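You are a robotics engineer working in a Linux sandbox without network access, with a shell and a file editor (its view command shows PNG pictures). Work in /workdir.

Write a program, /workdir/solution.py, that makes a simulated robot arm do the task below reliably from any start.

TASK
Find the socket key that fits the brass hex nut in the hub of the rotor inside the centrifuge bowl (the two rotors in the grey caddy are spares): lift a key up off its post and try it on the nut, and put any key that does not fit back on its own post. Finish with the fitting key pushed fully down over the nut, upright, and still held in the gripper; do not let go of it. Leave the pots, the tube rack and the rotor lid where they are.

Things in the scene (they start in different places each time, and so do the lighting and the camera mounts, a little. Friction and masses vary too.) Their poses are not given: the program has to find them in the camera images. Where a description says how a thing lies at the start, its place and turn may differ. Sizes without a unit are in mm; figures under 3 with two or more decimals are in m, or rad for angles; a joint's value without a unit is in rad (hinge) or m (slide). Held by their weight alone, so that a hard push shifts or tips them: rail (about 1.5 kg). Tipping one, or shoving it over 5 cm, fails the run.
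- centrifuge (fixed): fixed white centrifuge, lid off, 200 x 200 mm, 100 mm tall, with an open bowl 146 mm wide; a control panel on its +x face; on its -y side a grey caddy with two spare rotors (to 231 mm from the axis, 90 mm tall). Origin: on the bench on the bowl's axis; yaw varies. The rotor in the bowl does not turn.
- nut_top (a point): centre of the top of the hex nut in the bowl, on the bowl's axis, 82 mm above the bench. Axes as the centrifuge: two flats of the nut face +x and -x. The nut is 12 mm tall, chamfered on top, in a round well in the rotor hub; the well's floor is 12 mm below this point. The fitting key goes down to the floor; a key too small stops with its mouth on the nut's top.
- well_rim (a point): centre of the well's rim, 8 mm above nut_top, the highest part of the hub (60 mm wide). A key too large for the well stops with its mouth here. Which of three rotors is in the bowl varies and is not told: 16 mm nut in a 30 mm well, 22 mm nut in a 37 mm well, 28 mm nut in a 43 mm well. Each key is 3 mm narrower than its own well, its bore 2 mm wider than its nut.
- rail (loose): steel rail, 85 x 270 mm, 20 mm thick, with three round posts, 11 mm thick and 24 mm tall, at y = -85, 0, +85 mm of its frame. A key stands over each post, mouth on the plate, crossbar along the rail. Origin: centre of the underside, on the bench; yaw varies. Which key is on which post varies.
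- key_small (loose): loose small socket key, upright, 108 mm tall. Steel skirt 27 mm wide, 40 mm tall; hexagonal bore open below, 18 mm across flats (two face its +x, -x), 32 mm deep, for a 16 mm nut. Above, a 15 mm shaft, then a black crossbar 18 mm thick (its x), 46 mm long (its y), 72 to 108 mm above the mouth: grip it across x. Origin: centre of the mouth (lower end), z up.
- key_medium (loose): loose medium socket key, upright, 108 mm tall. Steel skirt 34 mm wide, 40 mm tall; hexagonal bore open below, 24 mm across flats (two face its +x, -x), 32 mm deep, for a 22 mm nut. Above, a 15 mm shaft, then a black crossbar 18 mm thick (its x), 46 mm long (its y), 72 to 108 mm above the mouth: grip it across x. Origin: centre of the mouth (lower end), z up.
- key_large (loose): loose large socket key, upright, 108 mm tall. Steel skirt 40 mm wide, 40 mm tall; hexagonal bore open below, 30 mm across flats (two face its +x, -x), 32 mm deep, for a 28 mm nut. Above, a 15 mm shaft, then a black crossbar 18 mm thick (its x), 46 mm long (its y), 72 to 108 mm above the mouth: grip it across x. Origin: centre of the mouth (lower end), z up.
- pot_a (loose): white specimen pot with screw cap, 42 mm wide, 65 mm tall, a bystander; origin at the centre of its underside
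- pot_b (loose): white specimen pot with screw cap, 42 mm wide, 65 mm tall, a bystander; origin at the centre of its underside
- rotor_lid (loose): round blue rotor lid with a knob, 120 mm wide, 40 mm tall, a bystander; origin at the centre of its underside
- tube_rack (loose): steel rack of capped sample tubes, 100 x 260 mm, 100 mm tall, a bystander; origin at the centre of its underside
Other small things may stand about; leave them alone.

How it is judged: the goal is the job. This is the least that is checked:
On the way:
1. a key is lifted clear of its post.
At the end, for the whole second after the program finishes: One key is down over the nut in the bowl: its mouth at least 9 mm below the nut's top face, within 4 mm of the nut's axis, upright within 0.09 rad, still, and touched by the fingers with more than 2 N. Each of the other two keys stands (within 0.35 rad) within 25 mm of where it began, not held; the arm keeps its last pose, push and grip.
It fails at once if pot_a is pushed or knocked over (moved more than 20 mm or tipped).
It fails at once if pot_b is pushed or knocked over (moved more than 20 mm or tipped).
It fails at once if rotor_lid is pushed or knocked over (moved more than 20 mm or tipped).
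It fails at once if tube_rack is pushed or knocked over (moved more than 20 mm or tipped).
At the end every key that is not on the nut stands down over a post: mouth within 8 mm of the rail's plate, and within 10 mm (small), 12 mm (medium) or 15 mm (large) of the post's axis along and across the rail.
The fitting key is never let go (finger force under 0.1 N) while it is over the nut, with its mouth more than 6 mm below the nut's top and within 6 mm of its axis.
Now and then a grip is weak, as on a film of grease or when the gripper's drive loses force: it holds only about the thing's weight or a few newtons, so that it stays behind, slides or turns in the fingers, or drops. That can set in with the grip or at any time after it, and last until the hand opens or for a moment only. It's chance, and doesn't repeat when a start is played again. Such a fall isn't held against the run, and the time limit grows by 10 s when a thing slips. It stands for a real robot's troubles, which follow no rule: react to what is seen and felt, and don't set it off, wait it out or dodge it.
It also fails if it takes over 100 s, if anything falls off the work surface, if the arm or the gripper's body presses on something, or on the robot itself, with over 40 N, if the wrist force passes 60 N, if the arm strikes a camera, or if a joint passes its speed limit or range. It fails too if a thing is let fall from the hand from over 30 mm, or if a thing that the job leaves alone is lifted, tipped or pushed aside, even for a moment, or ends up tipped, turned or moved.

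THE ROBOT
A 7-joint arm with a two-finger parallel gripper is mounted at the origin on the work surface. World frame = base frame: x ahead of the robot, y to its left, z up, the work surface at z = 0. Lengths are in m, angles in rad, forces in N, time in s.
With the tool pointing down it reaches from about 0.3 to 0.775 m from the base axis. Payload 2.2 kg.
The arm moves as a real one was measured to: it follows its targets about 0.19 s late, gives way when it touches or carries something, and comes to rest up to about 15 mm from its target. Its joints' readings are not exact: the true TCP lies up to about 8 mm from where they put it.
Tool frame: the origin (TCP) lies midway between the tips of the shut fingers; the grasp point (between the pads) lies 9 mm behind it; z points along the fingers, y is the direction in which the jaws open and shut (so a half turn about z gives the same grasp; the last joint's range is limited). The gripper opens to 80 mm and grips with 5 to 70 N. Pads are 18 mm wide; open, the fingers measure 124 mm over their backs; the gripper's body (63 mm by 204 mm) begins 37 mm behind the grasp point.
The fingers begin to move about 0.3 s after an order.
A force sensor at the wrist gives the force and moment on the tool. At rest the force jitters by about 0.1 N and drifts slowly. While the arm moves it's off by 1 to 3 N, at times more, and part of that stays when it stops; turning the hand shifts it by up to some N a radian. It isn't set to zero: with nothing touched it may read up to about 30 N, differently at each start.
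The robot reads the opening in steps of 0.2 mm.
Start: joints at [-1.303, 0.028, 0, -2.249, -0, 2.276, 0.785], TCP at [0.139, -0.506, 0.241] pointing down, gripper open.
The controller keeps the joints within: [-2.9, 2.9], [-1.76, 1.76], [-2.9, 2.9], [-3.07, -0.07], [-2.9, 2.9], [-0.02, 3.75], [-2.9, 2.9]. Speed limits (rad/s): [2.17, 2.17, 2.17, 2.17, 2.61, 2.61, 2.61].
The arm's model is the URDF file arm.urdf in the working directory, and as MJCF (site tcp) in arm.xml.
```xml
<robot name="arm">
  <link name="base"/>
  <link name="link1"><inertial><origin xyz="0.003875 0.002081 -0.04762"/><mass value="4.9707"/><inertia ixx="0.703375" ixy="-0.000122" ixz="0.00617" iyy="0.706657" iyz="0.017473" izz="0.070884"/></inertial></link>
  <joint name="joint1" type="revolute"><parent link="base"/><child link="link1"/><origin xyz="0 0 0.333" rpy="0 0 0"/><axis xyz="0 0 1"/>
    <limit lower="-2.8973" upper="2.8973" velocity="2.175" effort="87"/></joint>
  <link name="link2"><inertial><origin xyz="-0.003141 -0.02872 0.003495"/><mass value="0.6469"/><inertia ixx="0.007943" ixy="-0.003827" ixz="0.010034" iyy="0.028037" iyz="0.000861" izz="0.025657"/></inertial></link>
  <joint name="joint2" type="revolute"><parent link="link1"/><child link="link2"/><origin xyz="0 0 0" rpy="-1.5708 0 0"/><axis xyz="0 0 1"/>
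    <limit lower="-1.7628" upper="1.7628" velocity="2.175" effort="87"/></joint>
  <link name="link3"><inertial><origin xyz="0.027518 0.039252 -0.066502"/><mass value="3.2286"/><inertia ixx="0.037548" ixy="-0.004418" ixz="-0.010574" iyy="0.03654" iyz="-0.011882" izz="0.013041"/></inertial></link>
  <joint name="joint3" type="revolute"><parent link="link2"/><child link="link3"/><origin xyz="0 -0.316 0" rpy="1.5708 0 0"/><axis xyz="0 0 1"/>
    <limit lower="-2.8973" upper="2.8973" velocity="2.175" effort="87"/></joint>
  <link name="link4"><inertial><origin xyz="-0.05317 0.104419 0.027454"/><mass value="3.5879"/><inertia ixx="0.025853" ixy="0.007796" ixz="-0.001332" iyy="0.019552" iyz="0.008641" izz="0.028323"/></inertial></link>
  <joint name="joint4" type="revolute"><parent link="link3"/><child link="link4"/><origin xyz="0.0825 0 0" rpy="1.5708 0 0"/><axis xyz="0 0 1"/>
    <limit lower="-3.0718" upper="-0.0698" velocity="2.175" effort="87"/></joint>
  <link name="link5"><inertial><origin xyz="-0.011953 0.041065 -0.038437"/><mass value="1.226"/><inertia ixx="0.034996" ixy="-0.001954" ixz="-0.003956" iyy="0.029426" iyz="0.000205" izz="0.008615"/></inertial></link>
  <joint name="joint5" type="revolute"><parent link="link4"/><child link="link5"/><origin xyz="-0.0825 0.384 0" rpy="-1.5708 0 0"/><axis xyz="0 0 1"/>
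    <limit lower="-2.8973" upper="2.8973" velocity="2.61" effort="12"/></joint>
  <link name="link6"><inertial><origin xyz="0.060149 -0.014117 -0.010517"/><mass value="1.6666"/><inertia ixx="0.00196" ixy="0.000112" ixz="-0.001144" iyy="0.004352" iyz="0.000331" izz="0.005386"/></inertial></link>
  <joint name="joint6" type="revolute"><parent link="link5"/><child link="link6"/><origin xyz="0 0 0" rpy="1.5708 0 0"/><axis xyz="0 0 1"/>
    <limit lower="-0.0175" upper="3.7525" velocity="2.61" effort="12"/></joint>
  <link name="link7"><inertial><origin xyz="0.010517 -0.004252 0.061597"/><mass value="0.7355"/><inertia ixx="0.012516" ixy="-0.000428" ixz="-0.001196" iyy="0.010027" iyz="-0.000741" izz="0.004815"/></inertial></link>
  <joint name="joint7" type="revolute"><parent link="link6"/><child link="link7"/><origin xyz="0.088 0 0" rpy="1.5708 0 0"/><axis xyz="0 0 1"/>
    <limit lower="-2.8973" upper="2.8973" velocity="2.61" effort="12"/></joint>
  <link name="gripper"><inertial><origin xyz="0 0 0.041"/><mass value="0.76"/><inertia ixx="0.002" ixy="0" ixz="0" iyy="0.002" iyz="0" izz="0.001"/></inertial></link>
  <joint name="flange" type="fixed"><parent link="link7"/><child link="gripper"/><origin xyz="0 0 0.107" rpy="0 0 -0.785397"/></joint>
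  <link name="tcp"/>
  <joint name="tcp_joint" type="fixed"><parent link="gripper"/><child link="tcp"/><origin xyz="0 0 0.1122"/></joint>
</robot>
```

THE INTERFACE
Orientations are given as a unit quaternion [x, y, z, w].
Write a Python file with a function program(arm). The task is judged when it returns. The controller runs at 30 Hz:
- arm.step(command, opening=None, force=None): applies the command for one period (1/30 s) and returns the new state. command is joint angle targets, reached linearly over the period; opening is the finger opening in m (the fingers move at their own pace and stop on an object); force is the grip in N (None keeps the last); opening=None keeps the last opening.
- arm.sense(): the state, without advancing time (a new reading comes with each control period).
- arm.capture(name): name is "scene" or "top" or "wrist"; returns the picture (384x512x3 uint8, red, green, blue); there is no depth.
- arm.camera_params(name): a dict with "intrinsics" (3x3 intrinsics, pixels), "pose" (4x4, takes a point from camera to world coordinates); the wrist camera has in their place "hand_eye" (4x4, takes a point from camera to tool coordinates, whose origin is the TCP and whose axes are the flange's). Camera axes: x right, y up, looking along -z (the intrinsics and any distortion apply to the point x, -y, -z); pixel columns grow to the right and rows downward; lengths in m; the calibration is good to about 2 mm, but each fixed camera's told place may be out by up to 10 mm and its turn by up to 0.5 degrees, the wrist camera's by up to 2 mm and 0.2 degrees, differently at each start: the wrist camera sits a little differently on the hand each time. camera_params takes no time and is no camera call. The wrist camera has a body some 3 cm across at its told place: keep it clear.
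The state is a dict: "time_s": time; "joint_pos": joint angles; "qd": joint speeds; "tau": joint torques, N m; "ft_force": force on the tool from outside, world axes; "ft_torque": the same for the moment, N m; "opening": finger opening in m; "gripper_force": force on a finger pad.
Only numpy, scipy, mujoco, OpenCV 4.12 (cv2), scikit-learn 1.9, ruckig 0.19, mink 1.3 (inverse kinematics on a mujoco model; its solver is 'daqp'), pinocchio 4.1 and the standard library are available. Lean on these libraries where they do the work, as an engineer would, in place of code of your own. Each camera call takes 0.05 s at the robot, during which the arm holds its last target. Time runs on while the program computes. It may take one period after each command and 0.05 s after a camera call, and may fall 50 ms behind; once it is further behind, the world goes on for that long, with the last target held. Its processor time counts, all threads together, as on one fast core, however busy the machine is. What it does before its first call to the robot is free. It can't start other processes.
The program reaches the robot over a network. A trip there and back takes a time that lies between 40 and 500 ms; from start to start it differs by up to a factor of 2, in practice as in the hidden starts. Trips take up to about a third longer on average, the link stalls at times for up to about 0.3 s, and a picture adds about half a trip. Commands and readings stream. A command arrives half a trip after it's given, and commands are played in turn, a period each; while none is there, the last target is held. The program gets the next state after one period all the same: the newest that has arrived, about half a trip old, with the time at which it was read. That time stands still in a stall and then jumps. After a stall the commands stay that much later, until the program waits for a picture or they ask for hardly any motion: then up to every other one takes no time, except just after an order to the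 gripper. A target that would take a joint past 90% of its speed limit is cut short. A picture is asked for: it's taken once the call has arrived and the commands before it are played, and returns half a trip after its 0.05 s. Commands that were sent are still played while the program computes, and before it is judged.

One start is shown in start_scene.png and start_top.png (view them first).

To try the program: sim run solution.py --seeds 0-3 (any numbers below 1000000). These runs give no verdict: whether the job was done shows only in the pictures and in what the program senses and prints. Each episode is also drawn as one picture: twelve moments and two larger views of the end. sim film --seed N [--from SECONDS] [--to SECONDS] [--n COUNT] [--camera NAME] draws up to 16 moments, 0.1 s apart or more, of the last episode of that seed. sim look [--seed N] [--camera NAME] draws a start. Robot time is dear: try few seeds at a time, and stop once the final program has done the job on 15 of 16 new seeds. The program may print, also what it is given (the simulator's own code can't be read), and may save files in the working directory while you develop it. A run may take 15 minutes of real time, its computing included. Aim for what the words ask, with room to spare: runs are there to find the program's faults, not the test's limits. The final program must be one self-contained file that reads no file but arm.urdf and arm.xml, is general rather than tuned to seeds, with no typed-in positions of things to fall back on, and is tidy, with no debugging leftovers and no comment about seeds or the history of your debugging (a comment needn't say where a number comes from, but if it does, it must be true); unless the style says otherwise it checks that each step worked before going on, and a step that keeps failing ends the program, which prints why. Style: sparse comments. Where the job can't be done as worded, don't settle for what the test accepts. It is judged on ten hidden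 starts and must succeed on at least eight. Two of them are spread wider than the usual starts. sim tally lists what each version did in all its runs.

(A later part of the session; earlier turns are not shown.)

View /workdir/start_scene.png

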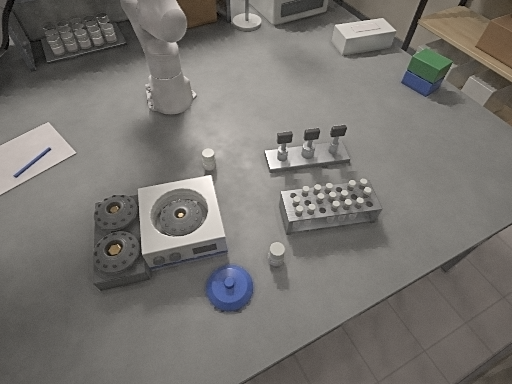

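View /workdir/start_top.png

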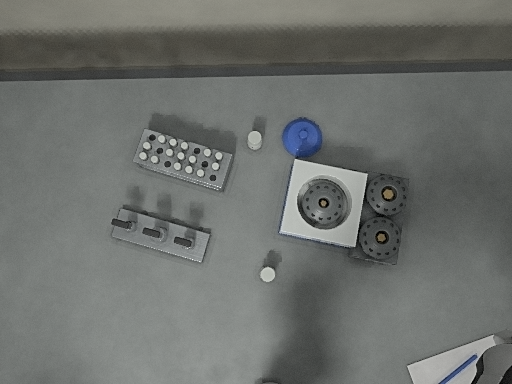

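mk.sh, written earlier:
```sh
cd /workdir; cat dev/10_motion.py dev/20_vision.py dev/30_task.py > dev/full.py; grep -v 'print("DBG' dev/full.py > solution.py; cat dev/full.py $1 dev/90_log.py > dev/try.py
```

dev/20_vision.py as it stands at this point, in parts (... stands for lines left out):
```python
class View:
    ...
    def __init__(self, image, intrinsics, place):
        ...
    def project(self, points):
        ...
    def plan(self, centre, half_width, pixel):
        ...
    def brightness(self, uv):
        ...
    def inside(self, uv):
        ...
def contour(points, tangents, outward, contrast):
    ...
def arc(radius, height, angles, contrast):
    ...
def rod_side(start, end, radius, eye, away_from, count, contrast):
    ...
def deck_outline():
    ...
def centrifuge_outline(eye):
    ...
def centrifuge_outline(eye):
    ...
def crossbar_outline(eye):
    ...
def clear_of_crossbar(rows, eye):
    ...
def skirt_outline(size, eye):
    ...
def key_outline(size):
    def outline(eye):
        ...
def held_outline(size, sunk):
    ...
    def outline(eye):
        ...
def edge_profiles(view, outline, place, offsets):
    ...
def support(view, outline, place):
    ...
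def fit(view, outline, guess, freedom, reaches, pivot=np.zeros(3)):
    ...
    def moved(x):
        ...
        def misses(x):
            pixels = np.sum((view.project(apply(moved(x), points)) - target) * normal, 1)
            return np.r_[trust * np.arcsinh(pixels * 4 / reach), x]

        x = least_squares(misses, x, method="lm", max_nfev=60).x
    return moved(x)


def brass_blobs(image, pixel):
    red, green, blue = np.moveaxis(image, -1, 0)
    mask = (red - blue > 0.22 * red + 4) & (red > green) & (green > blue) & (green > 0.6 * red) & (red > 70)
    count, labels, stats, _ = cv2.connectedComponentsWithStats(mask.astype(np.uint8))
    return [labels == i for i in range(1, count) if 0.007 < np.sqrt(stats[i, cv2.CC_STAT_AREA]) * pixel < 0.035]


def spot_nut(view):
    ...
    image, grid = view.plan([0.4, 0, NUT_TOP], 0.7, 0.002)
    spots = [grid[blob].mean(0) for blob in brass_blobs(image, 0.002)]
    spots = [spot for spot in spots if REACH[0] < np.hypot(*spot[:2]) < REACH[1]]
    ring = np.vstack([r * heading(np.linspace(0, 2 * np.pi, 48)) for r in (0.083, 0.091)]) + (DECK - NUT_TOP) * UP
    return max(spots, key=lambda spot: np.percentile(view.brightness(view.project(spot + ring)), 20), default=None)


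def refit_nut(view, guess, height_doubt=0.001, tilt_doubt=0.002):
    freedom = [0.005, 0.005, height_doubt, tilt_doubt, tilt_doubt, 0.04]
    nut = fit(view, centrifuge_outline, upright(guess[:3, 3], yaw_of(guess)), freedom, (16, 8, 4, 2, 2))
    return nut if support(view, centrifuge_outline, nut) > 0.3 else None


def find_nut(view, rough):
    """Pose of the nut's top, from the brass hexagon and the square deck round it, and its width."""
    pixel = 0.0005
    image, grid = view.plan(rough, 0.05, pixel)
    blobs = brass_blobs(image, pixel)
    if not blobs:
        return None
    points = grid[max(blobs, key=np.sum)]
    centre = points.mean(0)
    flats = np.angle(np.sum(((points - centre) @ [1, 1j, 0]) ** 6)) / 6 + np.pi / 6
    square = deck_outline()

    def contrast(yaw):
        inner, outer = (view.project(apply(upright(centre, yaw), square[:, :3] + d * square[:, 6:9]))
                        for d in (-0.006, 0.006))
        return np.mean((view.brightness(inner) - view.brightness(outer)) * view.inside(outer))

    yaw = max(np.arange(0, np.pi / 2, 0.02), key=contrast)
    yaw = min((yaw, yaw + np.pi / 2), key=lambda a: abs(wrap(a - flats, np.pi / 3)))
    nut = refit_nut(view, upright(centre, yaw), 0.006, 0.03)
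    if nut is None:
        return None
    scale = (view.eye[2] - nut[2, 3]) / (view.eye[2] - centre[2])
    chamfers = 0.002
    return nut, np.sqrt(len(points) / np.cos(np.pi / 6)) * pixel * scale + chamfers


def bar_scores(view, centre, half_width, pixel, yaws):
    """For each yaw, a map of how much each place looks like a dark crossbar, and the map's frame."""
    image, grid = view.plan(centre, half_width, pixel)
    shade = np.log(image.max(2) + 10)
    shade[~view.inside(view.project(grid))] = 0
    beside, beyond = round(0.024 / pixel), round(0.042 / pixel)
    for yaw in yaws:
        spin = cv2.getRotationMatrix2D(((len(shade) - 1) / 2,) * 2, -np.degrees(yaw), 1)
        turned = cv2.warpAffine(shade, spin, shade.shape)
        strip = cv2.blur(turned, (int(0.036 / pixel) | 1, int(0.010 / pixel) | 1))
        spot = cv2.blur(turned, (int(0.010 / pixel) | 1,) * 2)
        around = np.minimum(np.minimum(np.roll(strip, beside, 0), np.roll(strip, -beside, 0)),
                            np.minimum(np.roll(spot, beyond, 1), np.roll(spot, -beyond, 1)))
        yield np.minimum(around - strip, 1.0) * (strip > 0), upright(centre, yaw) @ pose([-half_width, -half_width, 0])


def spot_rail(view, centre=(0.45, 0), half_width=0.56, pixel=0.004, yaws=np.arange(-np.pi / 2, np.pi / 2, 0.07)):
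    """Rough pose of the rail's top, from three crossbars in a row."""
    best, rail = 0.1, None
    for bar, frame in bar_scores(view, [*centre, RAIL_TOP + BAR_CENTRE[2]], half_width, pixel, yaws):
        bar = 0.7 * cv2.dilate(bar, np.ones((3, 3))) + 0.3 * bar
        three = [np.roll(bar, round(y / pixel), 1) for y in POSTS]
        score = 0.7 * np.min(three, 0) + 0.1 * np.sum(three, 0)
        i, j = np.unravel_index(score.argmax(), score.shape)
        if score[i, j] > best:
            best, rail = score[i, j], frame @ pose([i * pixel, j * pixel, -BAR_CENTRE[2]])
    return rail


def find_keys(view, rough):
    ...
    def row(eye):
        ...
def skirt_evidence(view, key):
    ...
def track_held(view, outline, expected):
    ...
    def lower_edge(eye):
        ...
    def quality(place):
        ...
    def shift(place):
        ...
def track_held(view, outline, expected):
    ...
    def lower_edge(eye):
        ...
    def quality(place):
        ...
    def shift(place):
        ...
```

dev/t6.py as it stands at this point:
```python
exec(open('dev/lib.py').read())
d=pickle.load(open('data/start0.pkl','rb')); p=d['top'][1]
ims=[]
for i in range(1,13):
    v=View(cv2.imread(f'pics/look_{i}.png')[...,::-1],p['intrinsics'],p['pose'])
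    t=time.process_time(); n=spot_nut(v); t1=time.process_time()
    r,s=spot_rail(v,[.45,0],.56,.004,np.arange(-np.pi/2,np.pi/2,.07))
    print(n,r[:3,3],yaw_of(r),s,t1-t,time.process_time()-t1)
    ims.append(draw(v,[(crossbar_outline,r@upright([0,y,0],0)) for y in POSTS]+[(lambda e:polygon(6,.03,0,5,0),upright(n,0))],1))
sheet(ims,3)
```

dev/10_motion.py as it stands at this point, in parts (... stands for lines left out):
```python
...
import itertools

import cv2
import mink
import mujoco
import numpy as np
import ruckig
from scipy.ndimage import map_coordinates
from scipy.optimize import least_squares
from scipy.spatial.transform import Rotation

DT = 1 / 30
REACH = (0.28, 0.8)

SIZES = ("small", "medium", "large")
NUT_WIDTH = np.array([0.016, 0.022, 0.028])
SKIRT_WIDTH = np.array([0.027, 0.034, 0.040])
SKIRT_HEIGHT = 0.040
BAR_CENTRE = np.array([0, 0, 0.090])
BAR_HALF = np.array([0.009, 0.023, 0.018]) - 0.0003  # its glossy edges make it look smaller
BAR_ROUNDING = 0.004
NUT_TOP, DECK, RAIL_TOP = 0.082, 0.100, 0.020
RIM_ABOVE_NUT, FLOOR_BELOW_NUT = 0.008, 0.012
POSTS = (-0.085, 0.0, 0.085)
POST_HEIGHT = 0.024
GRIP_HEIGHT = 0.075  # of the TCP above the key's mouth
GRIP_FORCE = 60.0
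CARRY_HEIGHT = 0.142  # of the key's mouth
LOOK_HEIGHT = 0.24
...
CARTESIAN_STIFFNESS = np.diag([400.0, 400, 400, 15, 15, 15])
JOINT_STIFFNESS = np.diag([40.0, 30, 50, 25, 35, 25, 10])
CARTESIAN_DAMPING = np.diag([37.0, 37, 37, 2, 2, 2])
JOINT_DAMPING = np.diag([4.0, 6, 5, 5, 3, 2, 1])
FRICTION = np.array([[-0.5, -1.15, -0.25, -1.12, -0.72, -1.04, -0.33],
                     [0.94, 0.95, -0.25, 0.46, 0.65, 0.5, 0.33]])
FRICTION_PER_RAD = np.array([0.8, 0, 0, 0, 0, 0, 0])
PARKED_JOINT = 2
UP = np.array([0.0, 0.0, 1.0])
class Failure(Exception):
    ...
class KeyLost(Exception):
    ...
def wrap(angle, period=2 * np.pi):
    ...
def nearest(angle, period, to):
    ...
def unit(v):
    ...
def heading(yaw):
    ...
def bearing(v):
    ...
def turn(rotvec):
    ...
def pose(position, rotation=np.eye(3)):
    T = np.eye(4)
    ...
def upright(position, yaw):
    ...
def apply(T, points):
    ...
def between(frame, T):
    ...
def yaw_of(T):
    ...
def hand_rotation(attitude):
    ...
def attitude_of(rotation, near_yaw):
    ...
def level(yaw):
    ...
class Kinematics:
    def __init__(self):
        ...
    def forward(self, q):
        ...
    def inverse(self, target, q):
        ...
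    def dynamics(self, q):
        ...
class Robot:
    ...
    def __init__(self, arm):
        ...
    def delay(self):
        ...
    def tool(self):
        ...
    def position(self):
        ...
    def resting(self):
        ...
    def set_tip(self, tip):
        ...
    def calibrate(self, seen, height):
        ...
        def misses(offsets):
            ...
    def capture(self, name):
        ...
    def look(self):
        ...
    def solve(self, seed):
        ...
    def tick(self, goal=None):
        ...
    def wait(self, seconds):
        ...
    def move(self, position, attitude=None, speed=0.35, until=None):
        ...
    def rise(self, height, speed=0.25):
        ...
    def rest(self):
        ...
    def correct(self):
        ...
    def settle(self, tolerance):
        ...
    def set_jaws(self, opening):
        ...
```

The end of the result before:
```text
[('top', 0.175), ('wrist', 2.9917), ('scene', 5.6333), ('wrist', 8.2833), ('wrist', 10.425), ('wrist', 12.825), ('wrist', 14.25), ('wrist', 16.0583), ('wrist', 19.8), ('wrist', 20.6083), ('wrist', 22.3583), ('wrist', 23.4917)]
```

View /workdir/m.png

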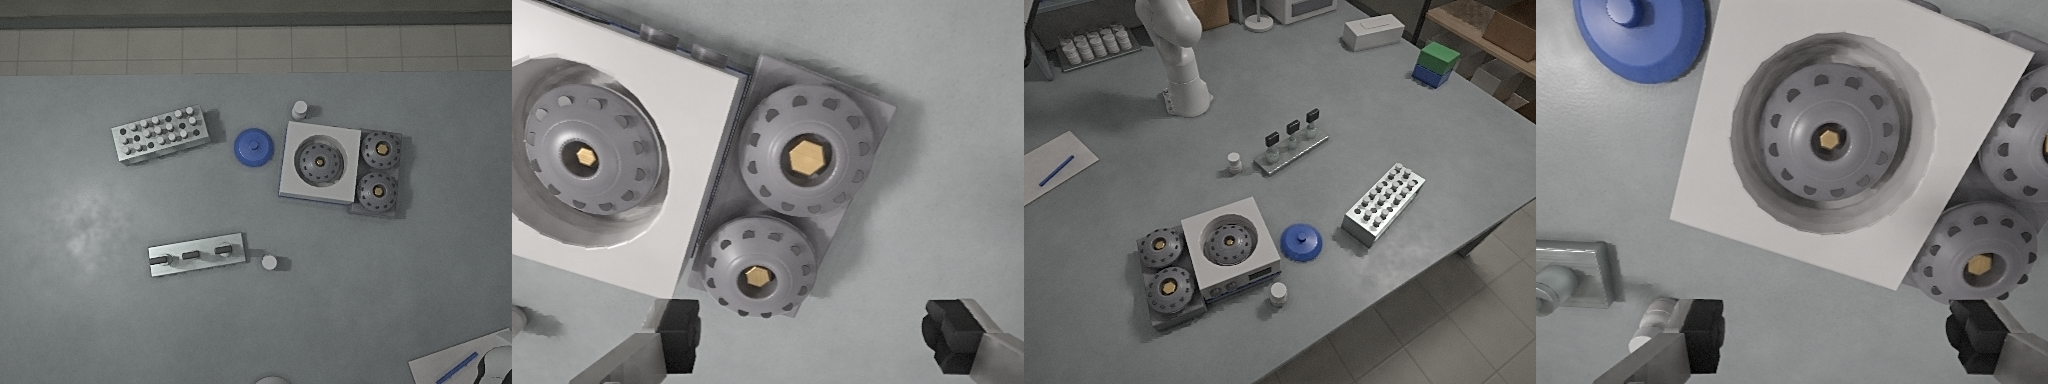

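```bash
cd /workdir; mkdir -p data/top; for s in $(seq 100 159); do f=$(sim look --seed $s --camera top | sed 's/picture: //'); mv $f data/top/$s.png; done
python - <<'E'
s=open('/workdir/dev/20_vision.py').read()
a=s.index("def brass_blobs"); b=s.index("def refit_nut")
s=s[:a]+'''def brass_blobs(image, saturation, least_area, most_area):
    red, green, blue = np.moveaxis(image, -1, 0)
    mask = (red - blue > saturation * red + 4) & (red > green) & (green > blue) & (green > 0.6 * red) & (red > 60)
    count, labels, stats, _ = cv2.connectedComponentsWithStats(mask.astype(np.uint8))
    return [labels == i for i in range(1, count) if least_area <= stats[i, cv2.CC_STAT_AREA] <= most_area]


def spot_nut(view):
    """Rough place of the brass spot that has a grey rotor, and then the white deck, all round it."""
    image, grid = view.plan([0.4, 0, NUT_TOP], 0.7, 0.003)
    spots = [grid[blob].mean(0) for blob in brass_blobs(image, 0.1, 4, 200)]
    spots = [spot for spot in spots if REACH[0] < np.hypot(*spot[:2]) < REACH[1]]
    ring = heading(np.linspace(0, 2 * np.pi, 48))

    def contrast(spot):
        deck = view.brightness(view.project(spot + 0.087 * ring + (DECK - NUT_TOP) * UP))
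        return np.percentile(deck, 20) - np.median(view.brightness(view.project(spot + 0.035 * ring)))

    return max((spot for spot in spots if contrast(spot) > 10), key=contrast, default=None)


'''+s[b:]
s=s.replace("blobs = brass_blobs(image, pixel)","blobs = brass_blobs(image, 0.22, 300, 5000)")
open('/workdir/dev/20_vision.py','w').write(s)
E
cat > dev/t6.py <<'E'
exec(open('dev/lib.py').read())
d=pickle.load(open('data/start0.pkl','rb')); p=d['top'][1]
ims=[]
V=[View(cv2.imread(f)[...,::-1],p['intrinsics'],p['pose']) for f in sorted(glob.glob('data/top/*.png'))]
vs=load(228024)[0]; V+=[vs[0],vs[2],View(d['scene'][0],d['scene'][1]['intrinsics'],d['scene'][1]['pose'])]
for i,v in enumerate(V):
    n=spot_nut(v); r=spot_rail(v)
    if n is None or r is None: print(i,'none',n,r); ims.append(draw(v,[],1)[60:320,60:500]); continue
    im=draw(v,[],1)
    for y in POSTS: cv2.circle(im,tuple(v.project(apply(r,[0,y,.1])).astype(int)),4,(0,0,255),-1)
    cv2.circle(im,tuple(v.project(n).astype(int)),10,(0,255,0),3)
    ims.append(im[60:320,60:500])
sheet([cv2.resize(i,None,fx=.6,fy=.6,interpolation=cv2.INTER_AREA) for i in ims],7)
E
python dev/t6.py
```

View /workdir/m.png

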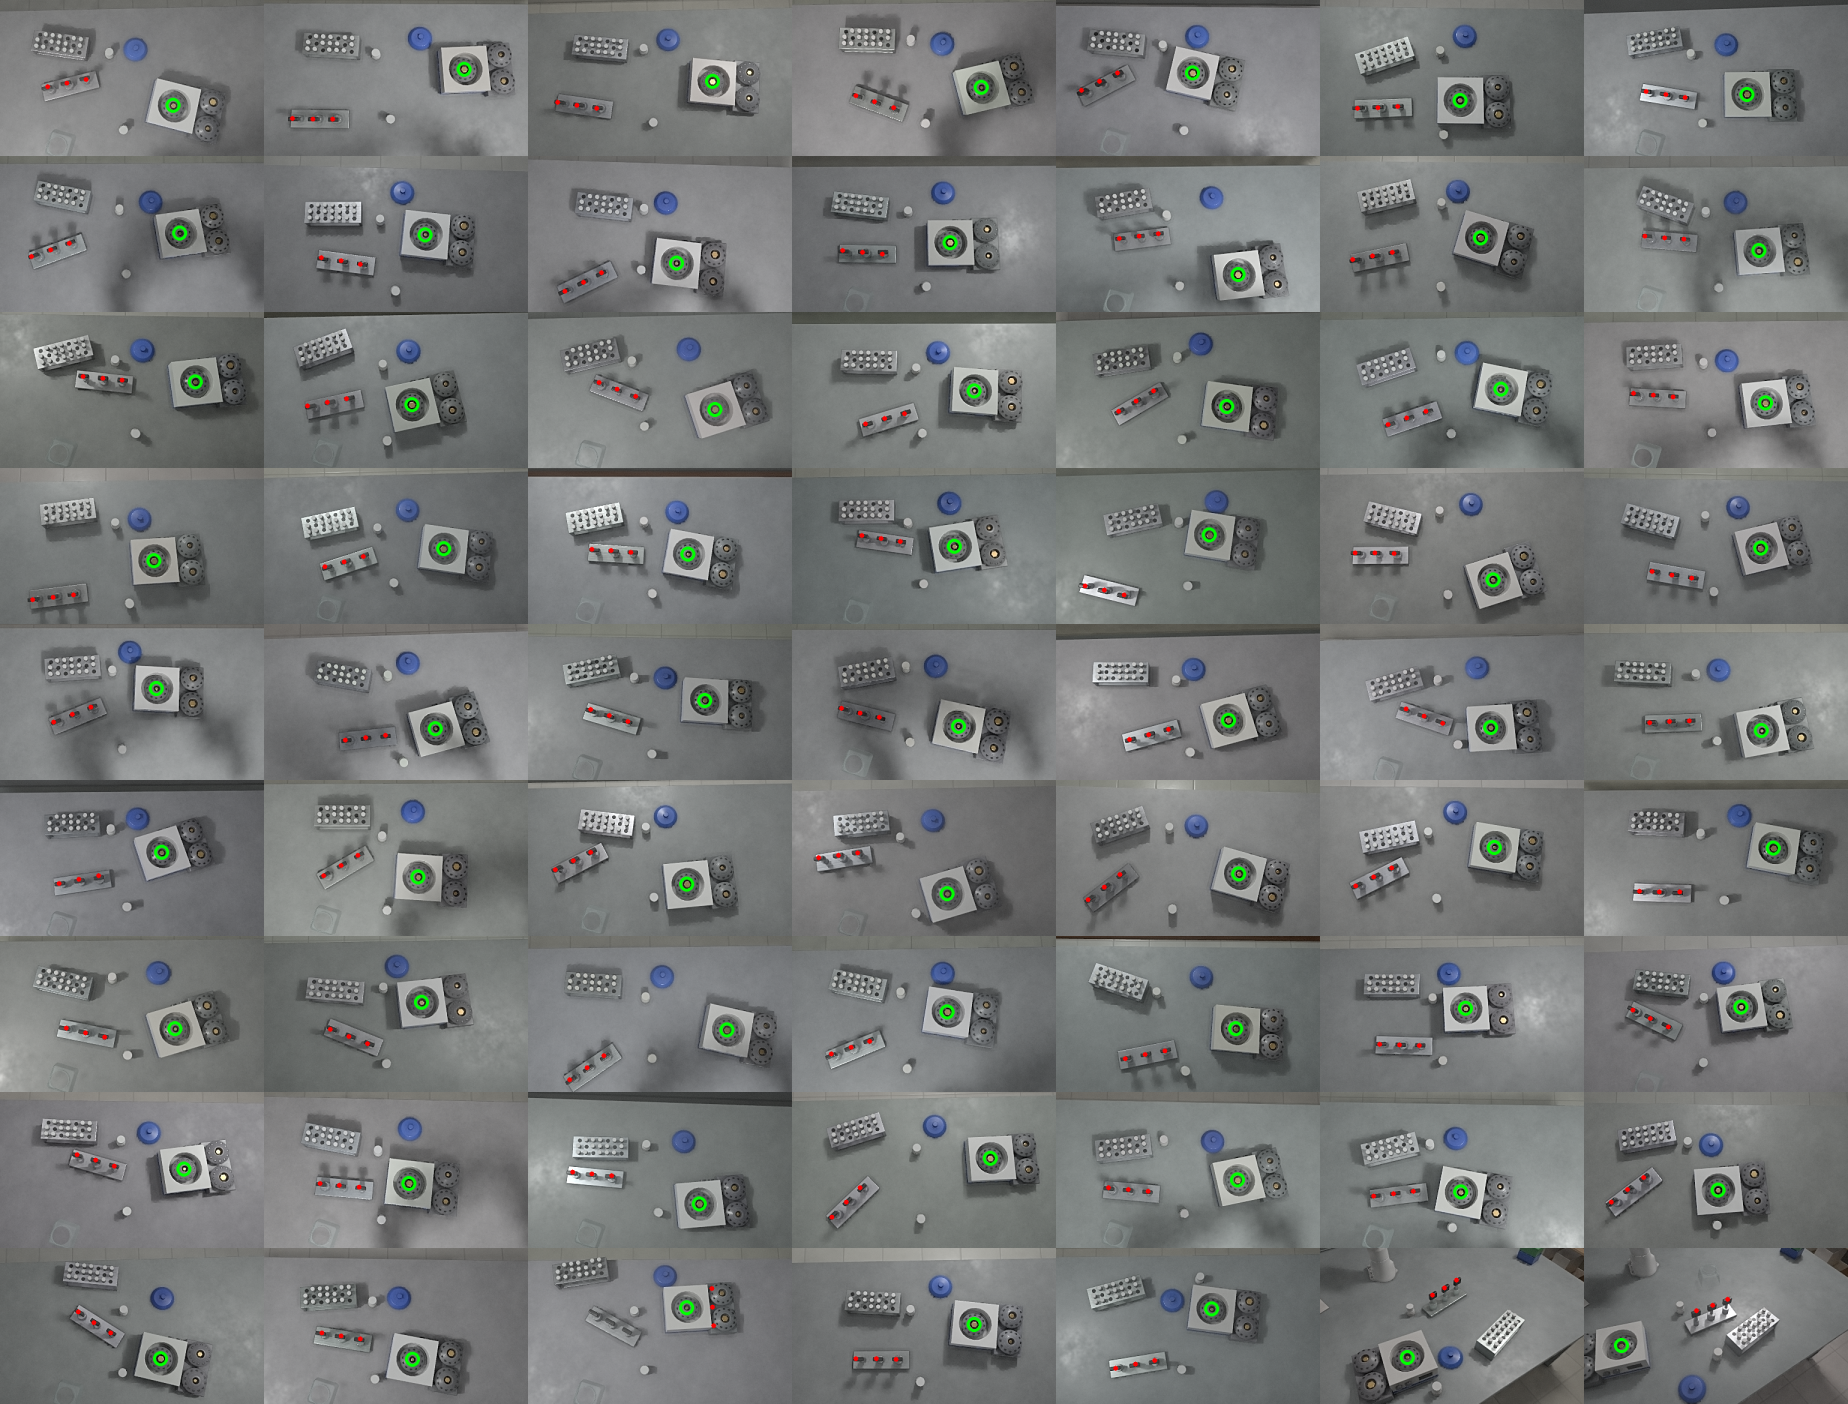

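```bash
cd /workdir; python -c "
import cv2,numpy as np
cv2.imwrite('m.png',np.hstack([cv2.resize(cv2.imread(f'data/top/{s}.png')[60:280,90:440],None,fx=2.8,fy=2.8,interpolation=cv2.INTER_CUBIC) for s in (158,149)]))"; sh dev/mk.sh; sim run dev/try.py --seeds 158,149,110,128
```

View /workdir/m.png

```text
seed 158: ran (33.79 s, 0.8 s of it while the program computed)
  peaks (forces smoothed over 0.04 s; joint_speed as a share of its limit): {'wrist_N': 4.0, 'joint_speed': 0.56}
  printed:
      3.3 s  the nut measures 16.2 mm
     14.1 s  trying the small key
     17.7 s  the grip is weak: setting the key down to grip it again
    DBG miss [-1.6 -0.3 16. ] [ 0.6 -0.5 75.6] [ 0.003 -0.001]
    DBG miss [ 0.2 -0.4 14.3] [ 0.6 -0.4 75.6] [ 0.003 -0.001]
    DBG press [ -0.7   0.7 -11.7] 1.0 59.405118227005005
    DBG press [ -0.9   0.8 -11.8] 4.7 59.40645217895508
     32.3 s  the small key fits: 11.8 mm down over the nut, 1.2 mm off its axis, pressed with 4.7 N
    data/run_233852.pkl
seed 149: ran (19.82 s, 0.32 s of it while the program computed)
  peaks (forces smoothed over 0.04 s; joint_speed as a share of its limit): {'wrist_N': 4.16, 'joint_speed': 0.57}
  printed:
      2.8 s  the nut measures 15.6 mm
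      7.5 s  trying the small key
    DBG miss [ 1.6  0.7 14.9] [ 0.2 -0.7 75.4] [ 0.003 -0.002]
    DBG miss [-0.3 -0.1 14.6] [ 0.1 -0.8 75.4] [ 0.003 -0.002]
    DBG press [  1.3  -0.6 -12.1] 0.7 59.3865841627121
    DBG press [  1.6  -1.  -12.2] 4.6 59.332144260406494
     18.4 s  the small key fits: 12.2 mm down over the nut, 1.9 mm off its axis, pressed with 4.6 N
    data/run_647279.pkl
seed 110: ran (20.72 s, 0.39 s of it while the program computed)
  peaks (forces smoothed over 0.04 s; joint_speed as a share of its limit): {'wrist_N': 4.6, 'joint_speed': 0.54}
  printed:
      2.7 s  the nut measures 29.5 mm
      7.7 s  trying the large key
    DBG miss [-1.6 -0.1 10.5] [ 0.7 -1.5 75.3] [0.    0.002]
    DBG miss [-0.4 -0.3 11. ] [ 0.7 -1.4 75.3] [-0.     0.002]
    DBG press [ -0.8   0.4 -12. ] 2.3 59.93884563446045
    DBG press [ -1.    0.6 -12.1] 6.0 59.94693338871002
     19.3 s  the large key fits: 12.1 mm down over the nut, 1.2 mm off its axis, pressed with 6.0 N
    data/run_429853.pkl
seed 128: ran (20.87 s, 0.41 s of it while the program computed)
  peaks (forces smoothed over 0.04 s; joint_speed as a share of its limit): {'wrist_N': 4.19, 'joint_speed': 0.54}
  printed:
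      3.0 s  the nut measures 16.8 mm
      8.0 s  trying the small key
    DBG miss [ 1.4 -2.8 16.4] [-0.5 -0.1 75.2] [ 0.001 -0.   ]
    DBG miss [-0.5 -0.  15.6] [-0.5 -0.  75.2] [ 0.001 -0.001]
    DBG press [ -0.9   0.2 -11.3] 1.4 59.89354848861694
    DBG press [ -0.9   0.2 -11.3] 5.8 59.88269805908203
     19.5 s  the small key fits: 11.3 mm down over the nut, 0.9 mm off its axis, pressed with 5.8 N
    data/run_511970.pkl
seed 110 drawn, picture: /workdir/pics/film_21_110.png
seed 128 drawn, picture: /workdir/pics/film_21_128.png
seed 149 drawn, picture: /workdir/pics/film_21_149.png
seed 158 drawn, picture: /workdir/pics/film_21_158.png
4 run
```

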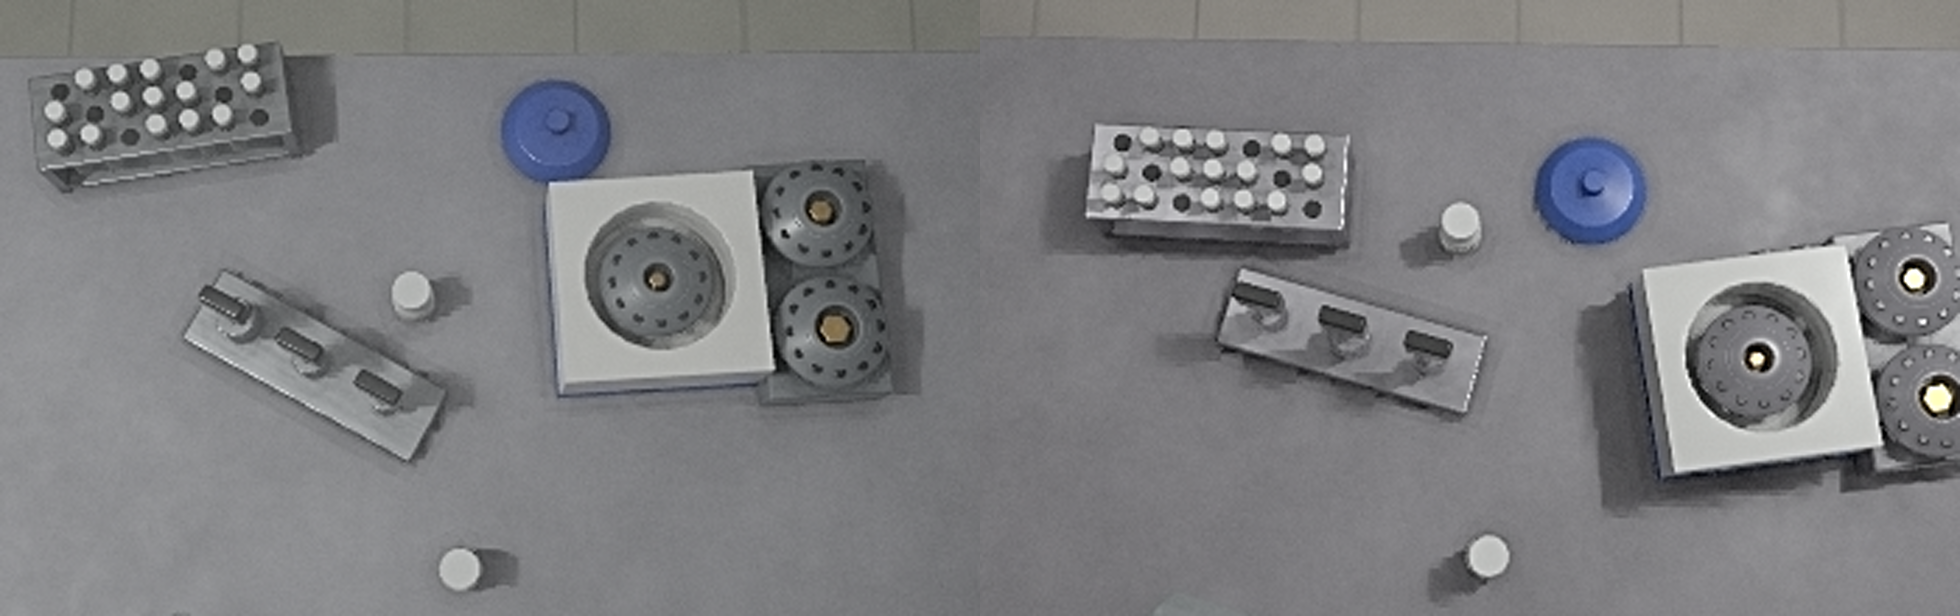

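```bash
cd /workdir; python - <<'E'
s=open('/workdir/dev/20_vision.py').read()
s=s.replace('''    mask = (red - blue > saturation * red + 4) & (red > green) & (green > blue) & (green > 0.6 * red) & (red > 60)
''','''    mask = (red - blue > saturation * red + 4) & (red > green) & (green > blue) & (green > 0.6 * red) & (red > 60)
    glare = (red > 235) & (green > 215) & (green - blue > 18)
    mask = binary_fill_holes(mask | glare)
''')
s=s.replace("    shade = np.log(image.max(2) + 10)\n","    shade = np.log(cv2.morphologyEx(image.max(2), cv2.MORPH_OPEN, np.ones((int(0.013 / pixel) | 1,) * 2)) + 10)\n")
open('/workdir/dev/20_vision.py','w').write(s)
s=open('/workdir/dev/10_motion.py').read()
s=s.replace("import map_coordinates","import binary_fill_holes, map_coordinates")
open('/workdir/dev/10_motion.py','w').write(s)
E
cat > dev/t14.py <<'E'
exec(open('dev/lib.py').read())
d=pickle.load(open('data/start0.pkl','rb')); p=d['top'][1]
src=open('dev/20_vision.py').read().replace("    return rail\n","    return rail,best\n"); exec(src)
out=[]
for f in sorted(glob.glob('data/top/*.png')):
    v=View(cv2.imread(f)[...,::-1],p['intrinsics'],p['pose']); r,b=spot_rail(v); n=spot_nut(v)
    # best score away from the rail
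    im=v.image.copy(); u=v.project(r[:3,3]+[0,0,.1]).astype(int); cv2.circle(im,tuple(u),12,(120,120,120),-1)
    r2,b2=spot_rail(View(im,v.K,v.place)); out.append((f[-7:-4],*r[:2,3].round(2),round(b,2),round(b2,2),*n[:2].round(2),*(r2[:2,3].round(2) if r2 is not None else [])))
for o in sorted(out,key=lambda o:o[3]-o[4])[:10]: print(*o)
E
python dev/t14.py
cat > dev/inj_wrong.py <<'E'

_in=Job.inspect_nut
def _in2(self,*a):
    ok=_in(self,*a); self.nut_size={0:1,1:0,2:1}[self.nut_size]; return ok
Job.inspect_nut=_in2
E
sh dev/mk.sh dev/inj_wrong.py; sim run dev/try.py --seeds 1,2
```

```bash
cd /workdir; cat > dev/inj_drop.py <<'E'

_carry=Job.carry; _done=[]
def _carry2(self,target,period):
    if not _done:
        _done.append(1); r=self.robot; t0=r.state['time_s']; tk=r.tick; p0=r.goal[:2].copy()
        frac=[.0,.2,.4,.6,.85][int(abs(self.nut[0,3])*1e4)%5] if FRAC is None else FRAC; print('drop at',frac)
        def tick(*a):
            if np.linalg.norm(r.goal[:2]-p0)>=frac*np.linalg.norm(target[:2,3]-p0) and len(_done)==1: r.opening=.021; _done.append(0)
            if 1<len(_done)<14:
                _done.append(0)
                if len(_done)==14: r.opening=0.
            tk(*a)
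        r.tick=tick
    _carry(self,target,period)
Job.carry=_carry2
FRAC=None
E
sh dev/mk.sh dev/inj_drop.py; sim run dev/try.py --seeds 3-8
```

```text
158 0.82 0.36 0.22 0.2 0.67 -0.16 0.6 0.18
100 0.56 0.25 0.2 0.15 0.46 -0.22 0.77 0.31
107 0.53 0.32 0.26 0.21 0.59 -0.25 0.75 0.27
110 0.51 0.24 0.46 0.34 0.55 -0.15 0.52 -0.2
133 0.52 0.09 0.34 0.22 0.47 -0.2 0.49 -0.33
115 0.53 0.26 0.36 0.24 0.52 -0.11 0.56 -0.15
135 0.49 0.19 0.37 0.23 0.61 -0.17 0.63 -0.29
113 0.57 0.19 0.33 0.19 0.51 -0.22 0.65 0.19
149 0.63 0.13 0.47 0.31 0.59 -0.27 0.56 -0.31
128 0.53 0.22 0.37 0.21 0.65 -0.15 0.58 -0.25
seed 1: ran (85.59 s, 0.96 s of it while the program computed)
  peaks (forces smoothed over 0.04 s; joint_speed as a share of its limit): {'wrist_N': 12.68, 'joint_speed': 0.58}
  printed:
      2.6 s  the nut measures 16.2 mm
      8.2 s  trying the medium key
    DBG miss [ 0.6  3.1 13.8] [ 0.9 -3.1 75.4] [0.001 0.001]
    DBG miss [ 0.3  0.5 14.1] [ 0.8 -2.9 75.4] [0.002 0.001]
    DBG press [ 3.7 -2.5  7.5] 13.7 59.93730068206787
     19.2 s  the key stops with its mouth +7.5 mm from the nut's top
    DBG miss [-0.2  0.4 14.1] [ 0.8 -2.9 75.4] [0.002 0.   ]
    DBG press [ 3.3 -1.3  7.5] 13.2 59.93770122528076
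     22.7 s  the key stops with its mouth +7.5 mm from the nut's top
    DBG miss [ 0.6  0.7 13.6] [ 0.7 -2.6 75.5] [ 0.003 -0.   ]
    DBG miss [ 0.3  0.2 13.7] [ 0.6 -2.6 75.5] [ 0.004 -0.001]
    DBG press [ 3.6 -5.   7.5] 12.5 59.9437415599823
     27.1 s  the key stops with its mouth +7.5 mm from the nut's top
    DBG miss [ 0.4 -0.  13. ] [ 0.5 -2.6 75.5] [ 0.005 -0.001]
    DBG press [ 4.8 -3.   7.4] 13.1 59.938212633132935
     30.7 s  the key stops with its mouth +7.4 mm from the nut's top
    DBG miss [ 0.6  0.4 13.9] [ 0.5 -2.4 75.5] [ 0.004 -0.002]
    DBG miss [ 0.3  0.5 13.9] [ 0.5 -2.2 75.5] [ 0.004 -0.003]
    DBG miss [ 0.1  0.1 14. ] [ 0.5 -2.1 75.5] [ 0.005 -0.004]
    DBG press [ 0.6 -2.5  7.5] 13.3 59.955283999443054
     36.1 s  the key stops with its mouth +7.5 mm from the nut's top
     36.7 s  it does not fit: putting it back
     46.7 s  trying the large key
    DBG miss [-0.9 -0.3 12.6] [ 0.2 -3.1 75.4] [ 0.002 -0.001]
    DBG miss [-0.3 -0.1 13.4] [ 0.1 -3.  75.4] [ 0.004 -0.002]
    DBG press [ 2.3 -2.8  7.8] 14.0 60.06196618080139
     57.9 s  the key stops with its mouth +7.8 mm from the nut's top
     58.5 s  it does not fit: putting it back
     68.7 s  trying the small key
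    DBG miss [ 1.6 -1.2 15.6] [-0.4 -1.8 75.4] [0.001 0.   ]
    DBG miss [ 1.2 -0.9 15.6] [-0.4 -1.8 75.5] [ 0.002 -0.001]
    DBG miss [ 0.6 -0.5 13.7] [-0.5 -1.8 75.5] [ 0.003 -0.002]
    DBG miss [ 0.7 -0.4 13.8] [-0.5 -1.7 75.5] [ 0.003 -0.003]
    DBG miss [ 0.6 -0.3 13.8] [-0.5 -1.7 75.5] [ 0.003 -0.003]
    DBG press [  0.7  -0.5 -12.4] 0.8 59.55197989940643
    DBG press [  1.   -0.9 -12.5] 5.8 59.49921369552612
     84.1 s  the small key fits: 12.5 mm down over the nut, 1.3 mm off its axis, pressed with 5.8 N
    data/run_736075.pkl
seed 2: ran (55.64 s, 0.87 s of it while the program computed)
  peaks (forces smoothed over 0.04 s; joint_speed as a share of its limit): {'wrist_N': 9.0, 'joint_speed': 0.57}
  printed:
      2.3 s  the nut measures 29.0 mm
      7.2 s  trying the medium key
    DBG miss [-1.3  2.  12.6] [-0.2 -0.9 75.4] [0.003 0.001]
    DBG miss [-0.7  0.7 13.7] [-0.1 -1.  75.4] [0.003 0.001]
    DBG miss [-0.3  0.3 14. ] [-0.  -1.1 75.4] [0.003 0.001]
    DBG press [-2.5  0.7 -0.2] 8.8 59.9580180644989
     18.0 s  the key stops with its mouth -0.2 mm from the nut's top
    DBG miss [ 0.5 -0.8 13. ] [-0.1 -1.1 75.5] [0.002 0.001]
    DBG miss [ 0.3  0.1 13.8] [-0.1 -1.  75.5] [0.003 0.001]
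    DBG press [-2.4 -1.  -0.2] 10.1 59.95935559272766
     22.2 s  the key stops with its mouth -0.2 mm from the nut's top
    DBG miss [ 0.  -0.  13.3] [-0.2 -0.9 75.5] [0.004 0.   ]
    DBG press [-2.4  2.3 -0.3] 9.0 59.95809853076935
     25.5 s  the key stops with its mouth -0.3 mm from the nut's top
    DBG miss [-0.  -0.1 13.4] [-0.3 -0.9 75.5] [0.004 0.   ]
    DBG press [-3.7  0.7 -0.3] 9.4 59.958826303482056
     28.8 s  the key stops with its mouth -0.3 mm from the nut's top
    DBG miss [-0.   0.3 13.7] [-0.1 -0.9 75.6] [ 0.003 -0.   ]
    DBG press [-0.7  0.6 -0.4] 9.2 59.9573814868927
     32.2 s  the key stops with its mouth -0.4 mm from the nut's top
     32.9 s  it does not fit: putting it back
     42.0 s  trying the large key
    DBG miss [-0.  -0.9 14. ] [-0.5 -1.2 75.6] [-0.002  0.001]
    DBG miss [ 0.4 -0.6 14.3] [-0.4 -1.1 75.6] [-0.002  0.001]
    DBG miss [ 0.1  0.2 15.2] [-0.4 -1.1 75.6] [-0.003  0.001]
    DBG press [ -0.9   0.  -12.2] 2.3 59.94915783405304
    DBG press [ -1.    0.2 -12.3] 6.9 59.96421575546265
     54.2 s  the large key fits: 12.3 mm down over the nut, 1.0 mm off its axis, pressed with 6.9 N
    data/run_657467.pkl
seed 1 drawn, picture: /workdir/pics/film_23_1.png
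seed 2 drawn, picture: /workdir/pics/film_23_2.png
2 run
```

```text
seed 3: ran (27.32 s, 0.92 s of it while the program computed)
  peaks (forces smoothed over 0.04 s; joint_speed as a share of its limit): {'wrist_N': 4.09, 'joint_speed': 0.58}
  printed:
      2.6 s  the nut measures 28.1 mm
      7.2 s  trying the large key
     10.6 s  the key moved in the fingers: -16 mm, -0.00 rad
     10.6 s  the grip is weak: setting the key down to grip it again
    drop at 0.2
     20.8 s  the key is no longer in the fingers
     26.0 s  stopped: dropped
    data/run_781420.pkl
seed 4: ran (21.87 s, 0.28 s of it while the program computed)
  peaks (forces smoothed over 0.04 s; joint_speed as a share of its limit): {'wrist_N': 2.6, 'joint_speed': 0.49}
  printed:
      2.9 s  the nut measures 16.4 mm
      8.0 s  trying the small key
    drop at 0.2
     14.6 s  the key is no longer in the fingers
     20.5 s  stopped: dropped
    data/run_102601.pkl
seed 5: ran (19.72 s, 0.31 s of it while the program computed)
  peaks (forces smoothed over 0.04 s; joint_speed as a share of its limit): {'wrist_N': 3.08, 'joint_speed': 0.5}
  printed:
      2.7 s  the nut measures 22.3 mm
      7.4 s  trying the medium key
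    drop at 0.0
     13.5 s  the key is no longer in the fingers
     18.4 s  stopped: dropped
    data/run_124109.pkl
seed 6: ran (22.33 s, 0.35 s of it while the program computed)
  peaks (forces smoothed over 0.04 s; joint_speed as a share of its limit): {'wrist_N': 4.56, 'joint_speed': 0.59}
  printed:
      2.7 s  the nut measures 28.3 mm
      8.2 s  trying the large key
    drop at 0.85
     15.8 s  the key is no longer in the fingers
     20.9 s  stopped: dropped
    data/run_240540.pkl
seed 7: ran (22.57 s, 0.28 s of it while the program computed)
  peaks (forces smoothed over 0.04 s; joint_speed as a share of its limit): {'wrist_N': 3.42, 'joint_speed': 0.55}
  printed:
      2.7 s  the nut measures 28.2 mm
      7.9 s  trying the large key
    drop at 0.6
     15.9 s  the key is no longer in the fingers
     21.2 s  stopped: dropped
    data/run_914960.pkl
seed 8: ran (19.4 s, 0.28 s of it while the program computed)
  peaks (forces smoothed over 0.04 s; joint_speed as a share of its limit): {'wrist_N': 3.96, 'joint_speed': 0.54}
  printed:
      2.5 s  the nut measures 28.4 mm
      7.2 s  trying the large key
    drop at 0.2
     12.9 s  the key is no longer in the fingers
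     18.0 s  stopped: dropped
    data/run_141933.pkl
seed 3 drawn, picture: /workdir/pics/film_29_3.png
seed 4 drawn, picture: /workdir/pics/film_29_4.png
seed 5 drawn, picture: /workdir/pics/film_29_5.png
seed 6 drawn, picture: /workdir/pics/film_29_6.png
seed 7 drawn, picture: /workdir/pics/film_29_7.png
seed 8 drawn, picture: /workdir/pics/film_29_8.png
6 run
```

```bash
cd /workdir; python - <<'E'
exec(open('dev/lib.py').read())
ims=[]
for fn in (781420,102601,124109,240540,914960,141933):
    vs,_=load(fn); ims+=[cv2.resize(vs[-2].image.astype(np.uint8)[80:320,90:450,::-1],None,fx=1.8,fy=1.8,interpolation=cv2.INTER_CUBIC)]
sheet(ims,3)
E
```

View /workdir/m.png

View /workdir/pics/film_23_1.png

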